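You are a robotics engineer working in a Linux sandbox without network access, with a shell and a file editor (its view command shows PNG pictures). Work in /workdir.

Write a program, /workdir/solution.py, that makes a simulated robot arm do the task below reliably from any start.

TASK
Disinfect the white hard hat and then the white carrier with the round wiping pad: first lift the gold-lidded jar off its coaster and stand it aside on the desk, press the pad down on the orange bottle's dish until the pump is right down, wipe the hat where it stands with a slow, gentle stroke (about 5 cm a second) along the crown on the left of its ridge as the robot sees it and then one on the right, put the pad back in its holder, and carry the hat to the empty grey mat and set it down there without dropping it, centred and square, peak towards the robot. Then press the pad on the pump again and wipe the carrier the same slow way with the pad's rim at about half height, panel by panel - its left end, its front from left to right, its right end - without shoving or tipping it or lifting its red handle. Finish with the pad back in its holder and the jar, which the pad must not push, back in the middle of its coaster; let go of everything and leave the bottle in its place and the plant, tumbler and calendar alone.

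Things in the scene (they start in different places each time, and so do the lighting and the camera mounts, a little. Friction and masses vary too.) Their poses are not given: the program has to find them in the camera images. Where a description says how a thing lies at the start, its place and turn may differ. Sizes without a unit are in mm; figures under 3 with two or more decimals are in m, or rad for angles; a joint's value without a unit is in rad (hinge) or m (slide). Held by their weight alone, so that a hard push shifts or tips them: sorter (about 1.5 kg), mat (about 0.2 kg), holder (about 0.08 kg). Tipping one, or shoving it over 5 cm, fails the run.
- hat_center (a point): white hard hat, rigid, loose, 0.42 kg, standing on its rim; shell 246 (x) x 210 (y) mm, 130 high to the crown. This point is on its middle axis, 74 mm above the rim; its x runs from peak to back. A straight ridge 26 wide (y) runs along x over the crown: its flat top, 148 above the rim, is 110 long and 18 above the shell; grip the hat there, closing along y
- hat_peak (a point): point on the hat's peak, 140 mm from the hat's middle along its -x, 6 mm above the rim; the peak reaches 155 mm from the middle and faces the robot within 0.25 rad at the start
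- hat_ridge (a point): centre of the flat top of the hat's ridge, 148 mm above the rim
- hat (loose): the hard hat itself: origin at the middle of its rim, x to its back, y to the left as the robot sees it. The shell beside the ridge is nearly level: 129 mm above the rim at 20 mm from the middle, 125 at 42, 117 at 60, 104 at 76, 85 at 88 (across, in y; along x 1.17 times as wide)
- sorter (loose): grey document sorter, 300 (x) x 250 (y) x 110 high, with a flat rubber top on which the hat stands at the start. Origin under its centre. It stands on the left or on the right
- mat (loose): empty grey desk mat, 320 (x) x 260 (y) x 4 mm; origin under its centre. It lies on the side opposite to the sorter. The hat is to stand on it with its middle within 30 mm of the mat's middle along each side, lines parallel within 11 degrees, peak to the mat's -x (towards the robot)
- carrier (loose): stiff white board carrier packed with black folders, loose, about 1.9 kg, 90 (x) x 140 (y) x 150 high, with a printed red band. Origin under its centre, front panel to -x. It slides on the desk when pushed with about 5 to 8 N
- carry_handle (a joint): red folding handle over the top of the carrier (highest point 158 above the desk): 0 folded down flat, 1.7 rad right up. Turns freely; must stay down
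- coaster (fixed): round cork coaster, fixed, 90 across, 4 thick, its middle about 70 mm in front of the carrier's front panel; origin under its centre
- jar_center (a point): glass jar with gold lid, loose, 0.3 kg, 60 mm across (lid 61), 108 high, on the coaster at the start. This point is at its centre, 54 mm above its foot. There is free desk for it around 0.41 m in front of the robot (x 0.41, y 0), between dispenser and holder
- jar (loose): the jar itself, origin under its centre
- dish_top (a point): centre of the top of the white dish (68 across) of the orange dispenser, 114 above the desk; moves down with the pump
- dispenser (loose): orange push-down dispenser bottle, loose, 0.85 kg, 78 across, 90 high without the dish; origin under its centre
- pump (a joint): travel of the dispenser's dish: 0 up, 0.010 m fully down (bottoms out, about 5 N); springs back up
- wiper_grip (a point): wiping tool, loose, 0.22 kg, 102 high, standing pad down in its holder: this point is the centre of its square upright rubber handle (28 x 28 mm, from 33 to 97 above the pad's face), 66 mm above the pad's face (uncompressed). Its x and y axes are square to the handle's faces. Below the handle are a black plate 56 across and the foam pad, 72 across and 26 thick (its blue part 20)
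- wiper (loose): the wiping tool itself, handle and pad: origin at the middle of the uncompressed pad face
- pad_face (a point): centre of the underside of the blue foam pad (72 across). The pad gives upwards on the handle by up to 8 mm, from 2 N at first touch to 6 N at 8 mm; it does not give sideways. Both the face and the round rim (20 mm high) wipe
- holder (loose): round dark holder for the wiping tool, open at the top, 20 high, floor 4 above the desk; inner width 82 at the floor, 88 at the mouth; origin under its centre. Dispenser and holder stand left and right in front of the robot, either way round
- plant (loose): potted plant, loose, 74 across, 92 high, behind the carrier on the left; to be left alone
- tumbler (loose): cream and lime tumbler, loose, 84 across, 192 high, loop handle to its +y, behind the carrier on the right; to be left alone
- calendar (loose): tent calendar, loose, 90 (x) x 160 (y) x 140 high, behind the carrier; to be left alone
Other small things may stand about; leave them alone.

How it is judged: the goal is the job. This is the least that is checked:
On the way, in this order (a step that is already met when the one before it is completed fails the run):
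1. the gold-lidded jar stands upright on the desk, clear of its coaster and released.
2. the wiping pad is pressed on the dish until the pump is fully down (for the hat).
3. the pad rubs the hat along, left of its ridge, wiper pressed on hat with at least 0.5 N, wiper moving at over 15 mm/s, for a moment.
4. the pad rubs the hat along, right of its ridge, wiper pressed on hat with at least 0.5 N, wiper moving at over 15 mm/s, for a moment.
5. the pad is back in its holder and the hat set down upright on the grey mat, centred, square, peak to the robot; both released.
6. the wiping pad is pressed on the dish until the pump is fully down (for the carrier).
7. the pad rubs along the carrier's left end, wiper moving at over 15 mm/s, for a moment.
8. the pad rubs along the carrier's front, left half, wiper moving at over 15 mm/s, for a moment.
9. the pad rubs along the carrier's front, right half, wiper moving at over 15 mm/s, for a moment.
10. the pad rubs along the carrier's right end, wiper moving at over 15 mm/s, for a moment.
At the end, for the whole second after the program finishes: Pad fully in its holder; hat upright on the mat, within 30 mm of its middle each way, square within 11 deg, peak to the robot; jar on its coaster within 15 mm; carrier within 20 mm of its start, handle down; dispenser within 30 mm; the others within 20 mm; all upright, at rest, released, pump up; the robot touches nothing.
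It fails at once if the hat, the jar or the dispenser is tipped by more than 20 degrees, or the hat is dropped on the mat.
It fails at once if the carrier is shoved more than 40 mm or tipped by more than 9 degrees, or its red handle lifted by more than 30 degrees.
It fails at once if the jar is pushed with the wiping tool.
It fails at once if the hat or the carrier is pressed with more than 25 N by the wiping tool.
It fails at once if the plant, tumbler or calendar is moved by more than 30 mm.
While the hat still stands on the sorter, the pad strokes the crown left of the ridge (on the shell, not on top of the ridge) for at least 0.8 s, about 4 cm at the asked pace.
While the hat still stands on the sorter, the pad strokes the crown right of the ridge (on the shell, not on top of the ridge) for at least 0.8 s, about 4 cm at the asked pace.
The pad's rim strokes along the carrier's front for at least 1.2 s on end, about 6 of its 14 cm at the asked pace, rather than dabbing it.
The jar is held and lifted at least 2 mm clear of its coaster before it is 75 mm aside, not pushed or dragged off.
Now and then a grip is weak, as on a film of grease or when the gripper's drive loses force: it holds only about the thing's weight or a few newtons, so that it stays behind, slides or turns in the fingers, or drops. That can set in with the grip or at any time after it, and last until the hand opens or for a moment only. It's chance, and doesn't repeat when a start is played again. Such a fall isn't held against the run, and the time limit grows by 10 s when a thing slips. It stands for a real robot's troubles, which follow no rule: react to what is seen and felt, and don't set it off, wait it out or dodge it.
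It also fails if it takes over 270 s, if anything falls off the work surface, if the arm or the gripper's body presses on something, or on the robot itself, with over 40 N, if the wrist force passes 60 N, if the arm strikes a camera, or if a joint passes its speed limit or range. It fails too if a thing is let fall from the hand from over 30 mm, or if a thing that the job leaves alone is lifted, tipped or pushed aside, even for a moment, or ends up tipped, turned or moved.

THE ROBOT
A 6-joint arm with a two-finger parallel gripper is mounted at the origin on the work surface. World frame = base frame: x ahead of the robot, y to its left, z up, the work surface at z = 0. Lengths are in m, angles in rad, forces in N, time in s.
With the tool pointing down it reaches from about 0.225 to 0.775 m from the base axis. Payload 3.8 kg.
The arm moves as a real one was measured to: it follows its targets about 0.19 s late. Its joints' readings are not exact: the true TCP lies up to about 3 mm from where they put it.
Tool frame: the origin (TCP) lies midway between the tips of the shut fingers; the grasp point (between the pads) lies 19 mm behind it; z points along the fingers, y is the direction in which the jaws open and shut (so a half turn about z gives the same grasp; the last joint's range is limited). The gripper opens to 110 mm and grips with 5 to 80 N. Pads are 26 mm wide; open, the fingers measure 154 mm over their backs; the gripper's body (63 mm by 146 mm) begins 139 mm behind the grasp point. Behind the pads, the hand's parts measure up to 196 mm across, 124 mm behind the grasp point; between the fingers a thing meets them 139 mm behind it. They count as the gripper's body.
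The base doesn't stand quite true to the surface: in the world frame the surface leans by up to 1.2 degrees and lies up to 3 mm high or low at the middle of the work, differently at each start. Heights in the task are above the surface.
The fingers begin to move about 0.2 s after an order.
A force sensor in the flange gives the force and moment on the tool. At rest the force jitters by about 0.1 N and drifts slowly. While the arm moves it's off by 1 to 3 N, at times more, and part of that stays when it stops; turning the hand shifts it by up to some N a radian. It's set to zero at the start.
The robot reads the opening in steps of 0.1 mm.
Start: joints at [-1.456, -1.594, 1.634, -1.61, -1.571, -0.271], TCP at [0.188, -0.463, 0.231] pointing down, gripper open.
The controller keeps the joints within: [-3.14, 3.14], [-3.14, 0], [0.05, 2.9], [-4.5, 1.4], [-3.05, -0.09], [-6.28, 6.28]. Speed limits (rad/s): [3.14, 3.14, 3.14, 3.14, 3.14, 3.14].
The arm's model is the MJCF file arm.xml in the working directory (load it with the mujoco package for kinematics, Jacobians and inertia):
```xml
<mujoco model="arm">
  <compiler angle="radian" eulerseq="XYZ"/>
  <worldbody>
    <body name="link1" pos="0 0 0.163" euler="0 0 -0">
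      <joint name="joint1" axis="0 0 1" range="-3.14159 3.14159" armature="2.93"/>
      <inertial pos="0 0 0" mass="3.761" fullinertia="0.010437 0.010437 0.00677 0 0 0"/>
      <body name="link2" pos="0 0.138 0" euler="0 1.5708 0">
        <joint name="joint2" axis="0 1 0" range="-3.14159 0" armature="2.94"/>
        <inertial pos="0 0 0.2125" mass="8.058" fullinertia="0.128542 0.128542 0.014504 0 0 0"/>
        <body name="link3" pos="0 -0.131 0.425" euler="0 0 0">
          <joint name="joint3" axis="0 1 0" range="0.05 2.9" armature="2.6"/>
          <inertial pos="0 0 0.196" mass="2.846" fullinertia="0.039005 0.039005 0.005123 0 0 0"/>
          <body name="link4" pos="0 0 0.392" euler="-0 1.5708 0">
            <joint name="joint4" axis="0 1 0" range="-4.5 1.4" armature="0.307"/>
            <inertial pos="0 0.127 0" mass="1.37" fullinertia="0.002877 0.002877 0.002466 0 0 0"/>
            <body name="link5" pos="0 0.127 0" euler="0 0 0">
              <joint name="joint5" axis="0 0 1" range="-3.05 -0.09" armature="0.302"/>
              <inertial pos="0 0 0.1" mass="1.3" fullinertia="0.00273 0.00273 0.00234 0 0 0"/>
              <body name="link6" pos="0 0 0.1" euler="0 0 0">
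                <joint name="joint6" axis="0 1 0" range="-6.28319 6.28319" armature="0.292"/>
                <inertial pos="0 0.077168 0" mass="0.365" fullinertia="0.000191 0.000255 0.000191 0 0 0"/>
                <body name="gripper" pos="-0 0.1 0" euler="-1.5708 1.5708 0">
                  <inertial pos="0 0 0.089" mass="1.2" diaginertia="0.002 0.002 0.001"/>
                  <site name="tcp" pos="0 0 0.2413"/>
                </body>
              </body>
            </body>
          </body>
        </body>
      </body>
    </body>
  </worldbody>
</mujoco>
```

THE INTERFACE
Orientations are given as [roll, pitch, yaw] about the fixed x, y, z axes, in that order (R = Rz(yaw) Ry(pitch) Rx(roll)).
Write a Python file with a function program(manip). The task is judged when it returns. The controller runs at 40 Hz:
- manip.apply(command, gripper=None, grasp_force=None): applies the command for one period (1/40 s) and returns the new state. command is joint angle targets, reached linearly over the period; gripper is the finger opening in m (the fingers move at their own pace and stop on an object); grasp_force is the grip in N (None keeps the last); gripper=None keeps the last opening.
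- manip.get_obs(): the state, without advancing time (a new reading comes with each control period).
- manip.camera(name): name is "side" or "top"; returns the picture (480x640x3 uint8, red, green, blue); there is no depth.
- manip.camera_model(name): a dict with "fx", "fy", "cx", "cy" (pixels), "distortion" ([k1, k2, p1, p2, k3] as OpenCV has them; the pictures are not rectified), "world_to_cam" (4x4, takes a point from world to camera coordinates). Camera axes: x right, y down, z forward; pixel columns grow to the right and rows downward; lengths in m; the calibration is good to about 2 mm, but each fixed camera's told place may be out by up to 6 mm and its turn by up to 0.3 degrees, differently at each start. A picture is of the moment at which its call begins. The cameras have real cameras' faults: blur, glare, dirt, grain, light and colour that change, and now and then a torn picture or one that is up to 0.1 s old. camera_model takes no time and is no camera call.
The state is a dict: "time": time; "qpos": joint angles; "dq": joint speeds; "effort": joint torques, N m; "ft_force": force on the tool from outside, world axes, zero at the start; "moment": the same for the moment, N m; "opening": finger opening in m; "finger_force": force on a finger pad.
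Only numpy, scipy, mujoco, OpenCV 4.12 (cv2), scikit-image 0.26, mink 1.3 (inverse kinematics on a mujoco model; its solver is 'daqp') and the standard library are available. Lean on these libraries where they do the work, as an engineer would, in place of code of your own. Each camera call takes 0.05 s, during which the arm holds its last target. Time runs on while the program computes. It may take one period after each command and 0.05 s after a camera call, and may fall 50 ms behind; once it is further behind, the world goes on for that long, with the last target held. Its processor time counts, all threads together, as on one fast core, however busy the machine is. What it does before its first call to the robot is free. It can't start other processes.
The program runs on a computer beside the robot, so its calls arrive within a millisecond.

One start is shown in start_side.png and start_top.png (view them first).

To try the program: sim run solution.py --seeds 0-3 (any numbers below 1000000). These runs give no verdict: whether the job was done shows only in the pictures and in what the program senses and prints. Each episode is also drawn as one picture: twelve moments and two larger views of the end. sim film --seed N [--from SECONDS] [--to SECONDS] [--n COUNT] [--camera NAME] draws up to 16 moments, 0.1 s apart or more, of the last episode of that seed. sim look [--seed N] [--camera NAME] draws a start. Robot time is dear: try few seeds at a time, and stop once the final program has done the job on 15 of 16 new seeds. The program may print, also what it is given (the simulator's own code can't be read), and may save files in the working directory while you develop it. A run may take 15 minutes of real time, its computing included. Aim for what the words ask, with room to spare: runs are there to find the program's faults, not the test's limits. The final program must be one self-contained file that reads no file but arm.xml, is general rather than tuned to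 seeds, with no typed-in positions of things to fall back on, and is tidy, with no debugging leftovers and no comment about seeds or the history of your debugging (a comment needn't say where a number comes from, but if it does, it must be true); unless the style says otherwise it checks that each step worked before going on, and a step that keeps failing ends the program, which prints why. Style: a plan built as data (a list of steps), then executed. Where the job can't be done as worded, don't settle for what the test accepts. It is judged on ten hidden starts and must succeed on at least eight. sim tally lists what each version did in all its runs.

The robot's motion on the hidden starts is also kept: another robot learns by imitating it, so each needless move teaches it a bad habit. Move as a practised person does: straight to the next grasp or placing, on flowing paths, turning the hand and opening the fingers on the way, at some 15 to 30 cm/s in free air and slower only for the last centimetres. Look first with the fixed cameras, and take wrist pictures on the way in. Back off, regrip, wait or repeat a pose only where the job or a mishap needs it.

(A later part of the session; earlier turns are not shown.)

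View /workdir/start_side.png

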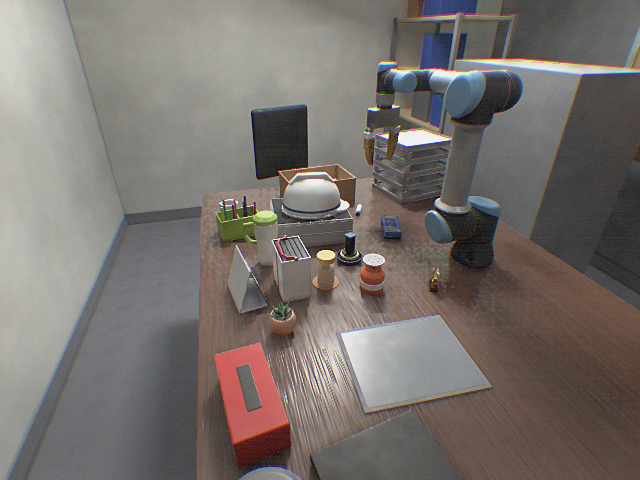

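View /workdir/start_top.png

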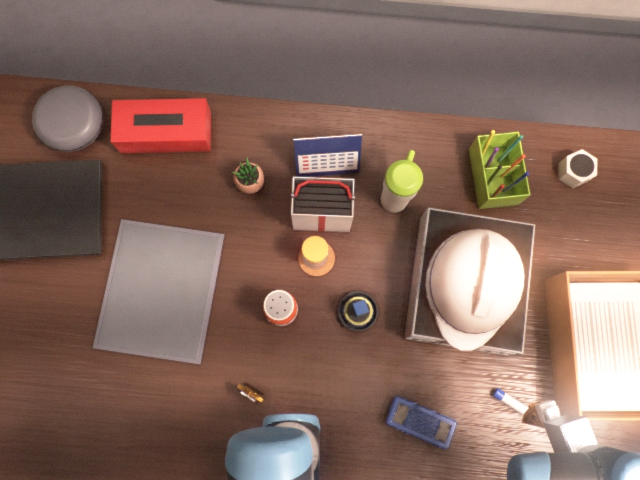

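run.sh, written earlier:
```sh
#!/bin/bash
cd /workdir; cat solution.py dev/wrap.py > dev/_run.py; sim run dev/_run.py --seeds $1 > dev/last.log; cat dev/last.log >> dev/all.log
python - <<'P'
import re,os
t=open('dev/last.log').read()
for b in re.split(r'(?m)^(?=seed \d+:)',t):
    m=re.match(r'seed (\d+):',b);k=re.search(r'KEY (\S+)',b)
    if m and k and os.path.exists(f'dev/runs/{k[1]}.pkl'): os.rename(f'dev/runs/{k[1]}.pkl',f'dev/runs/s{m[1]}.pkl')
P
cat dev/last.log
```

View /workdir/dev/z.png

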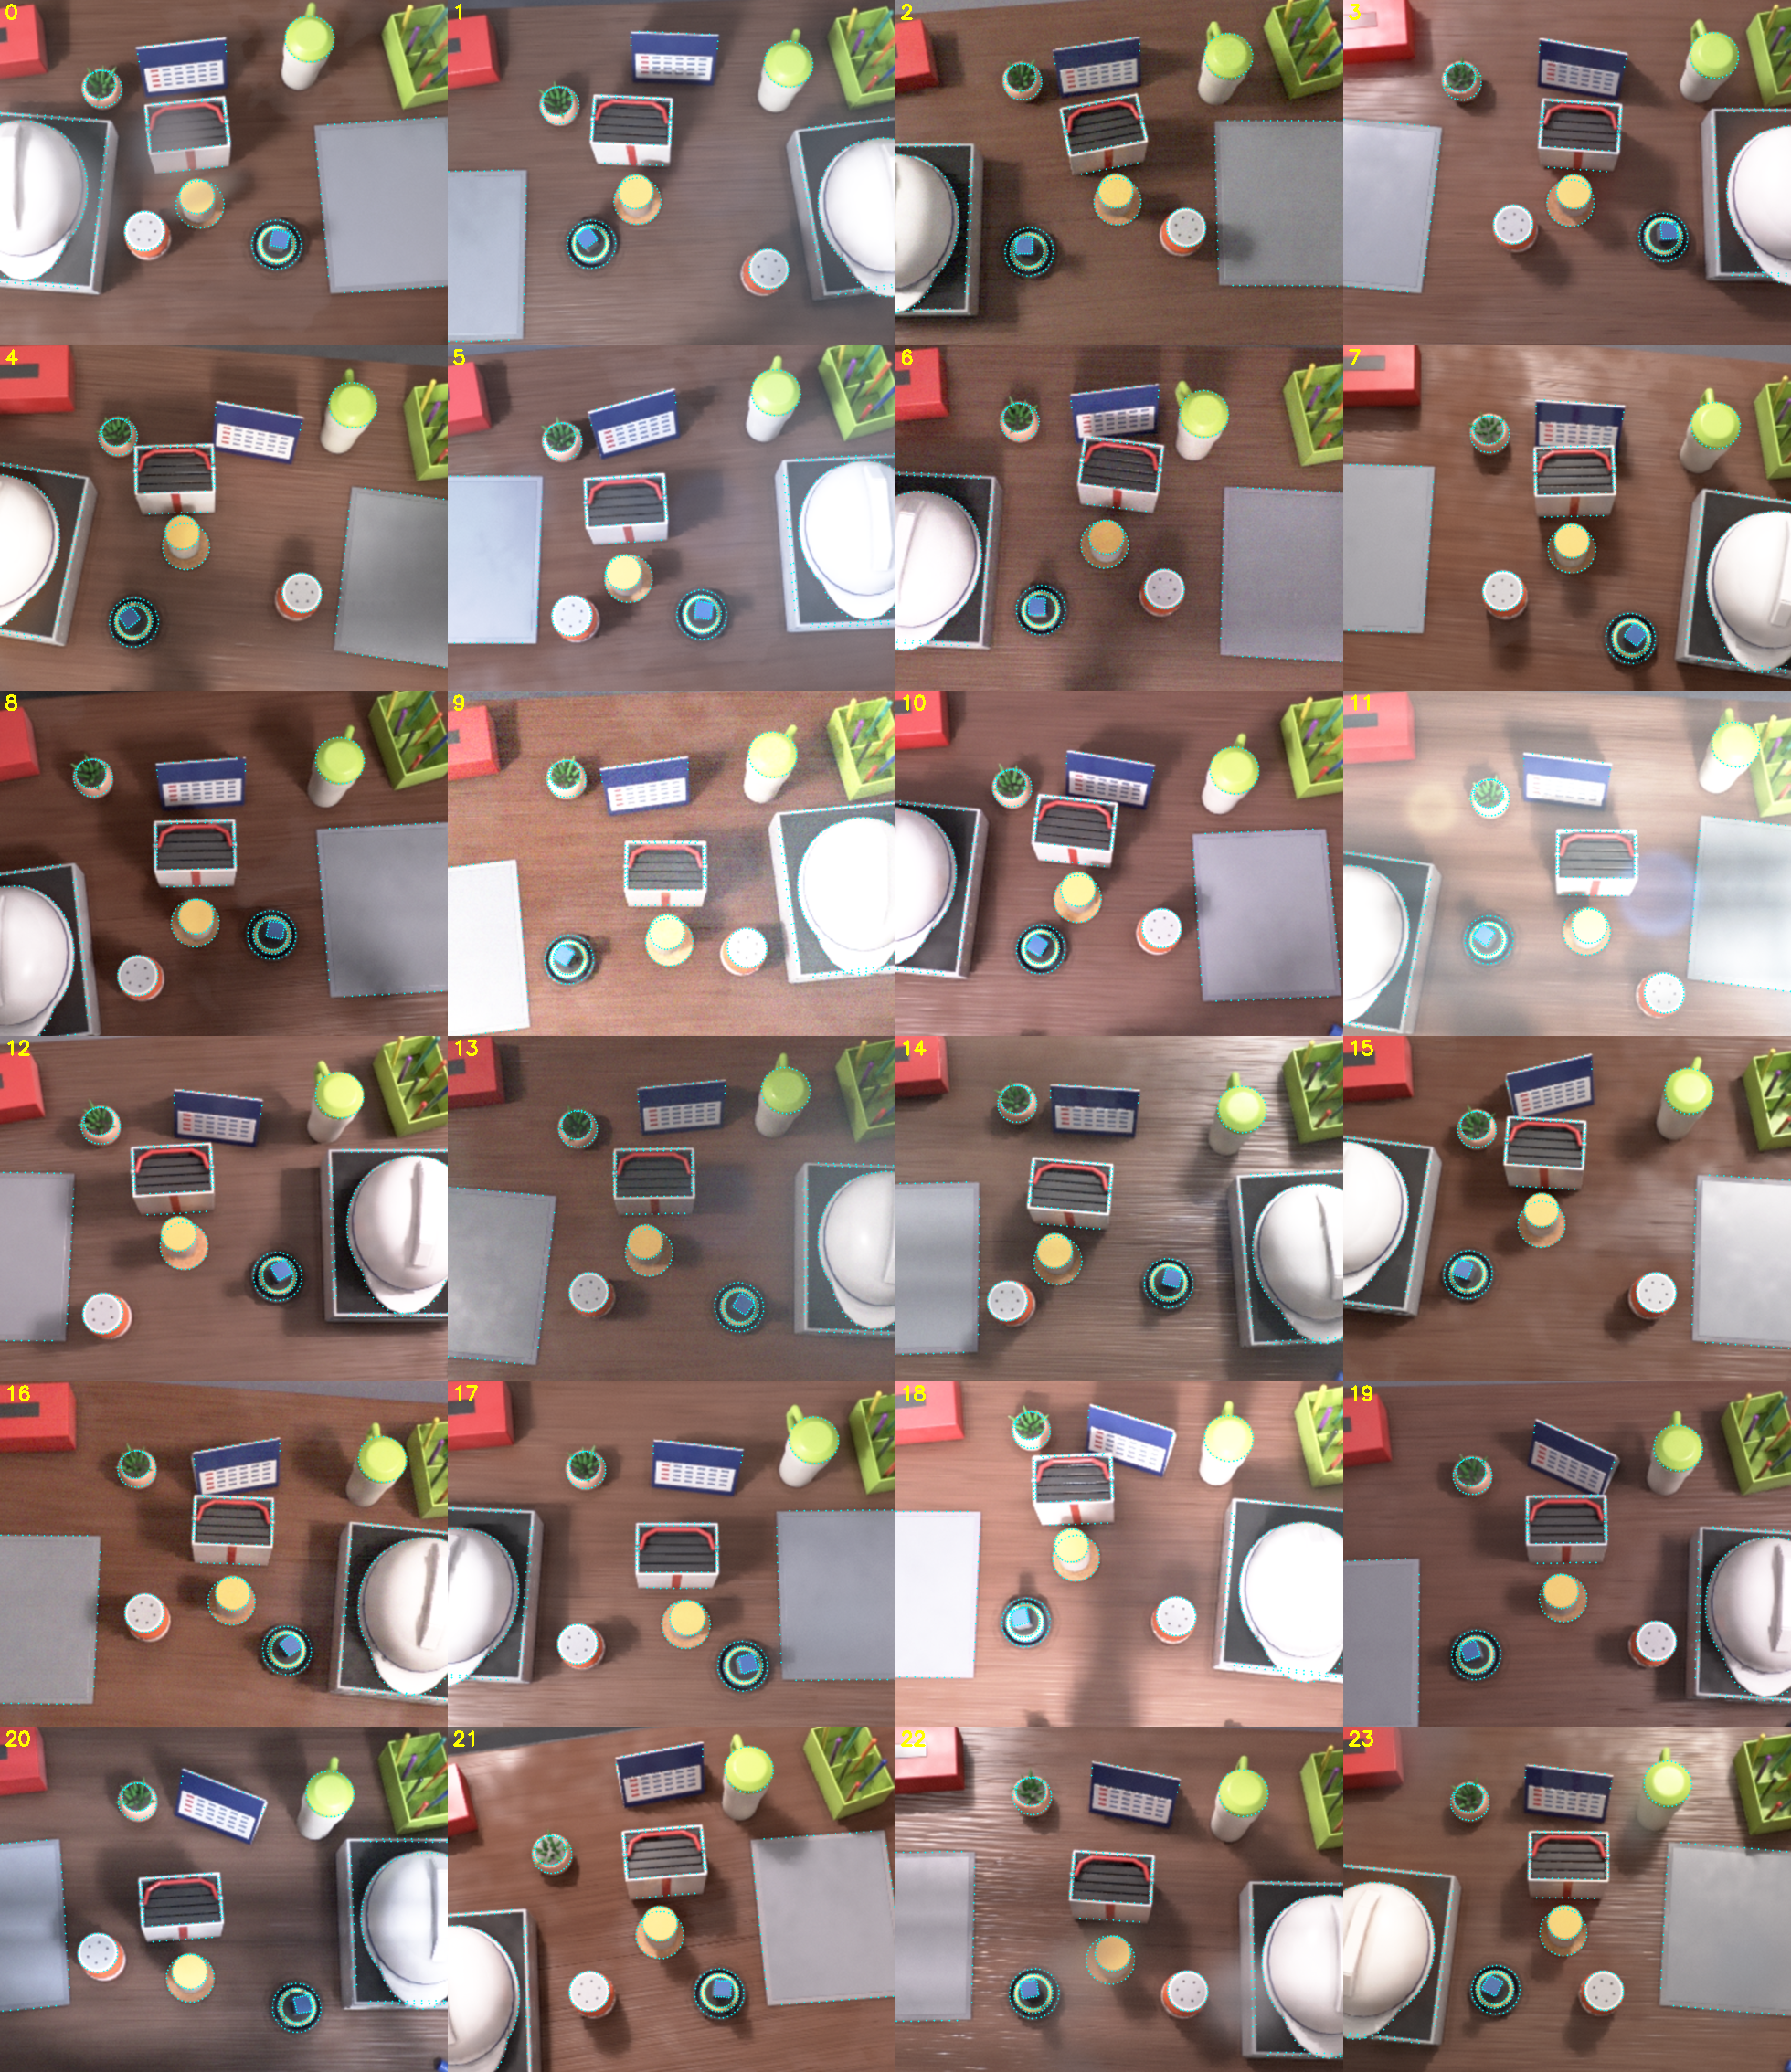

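```bash
cd /workdir; python - <<'E'
s=open('solution.py').read()
s=s.replace('''    find("holder", around(wiper, .01), 0)\n''','''    seen["holder"] = wiper\n''').replace('''    "holder": [ring(.045, .020, -CORK)],\n''','')
open('solution.py','w').write(s)
E
sed -i '/P\[.holder/d' dev/tv.py
cat > dev/pl.py <<'E'
from util import *
import sys
L=pickle.load(open(f'/workdir/dev/runs/s{sys.argv[1]}.pkl','rb'))['log']
if len(sys.argv)>2: L=[l for l in L if float(sys.argv[2])<=l['time']<=float(sys.argv[3])]
g=lambda k:np.array([l[k] for l in L]);t=g('time')
plot(t,[('F',g('ft_force')),('M',g('moment')),('v',np.gradient(g('p')[:,:3],t,axis=0)),('z',np.c_[g('p')[:,2],g('t')[:,2]]),('open,ff',np.c_[g('opening')*1000,g('finger_force')])],'/workdir/dev/z.png',H=200)
E
dev/run.sh 3; cd dev; python pl.py 3
```

View /workdir/dev/z.png

```text
seed 3: ran (7.59 s, 0.22 s of it while the program computed)
  peaks (forces smoothed over 0.04 s; joint_speed as a share of its limit): {'wrist_N': 54.86, 'joint_speed': 0.25}
  printed:
    KEY -0.00410
    0.0 find everything
    0.0 stand the jar aside
       centre -1.0
       weigh dF -1.3 [  0.2 -60.9] 0.059411 7.01035819016397
       offset [0.32775201 0.98380181]
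       touch 18.5 doubt 4.6
    stand the jar aside: touched +18 mm from the expected height
    Stopped, could not stand the jar aside: no recovery
seed 3 drawn, picture: /workdir/pics/film_28_3.png
1 run
```

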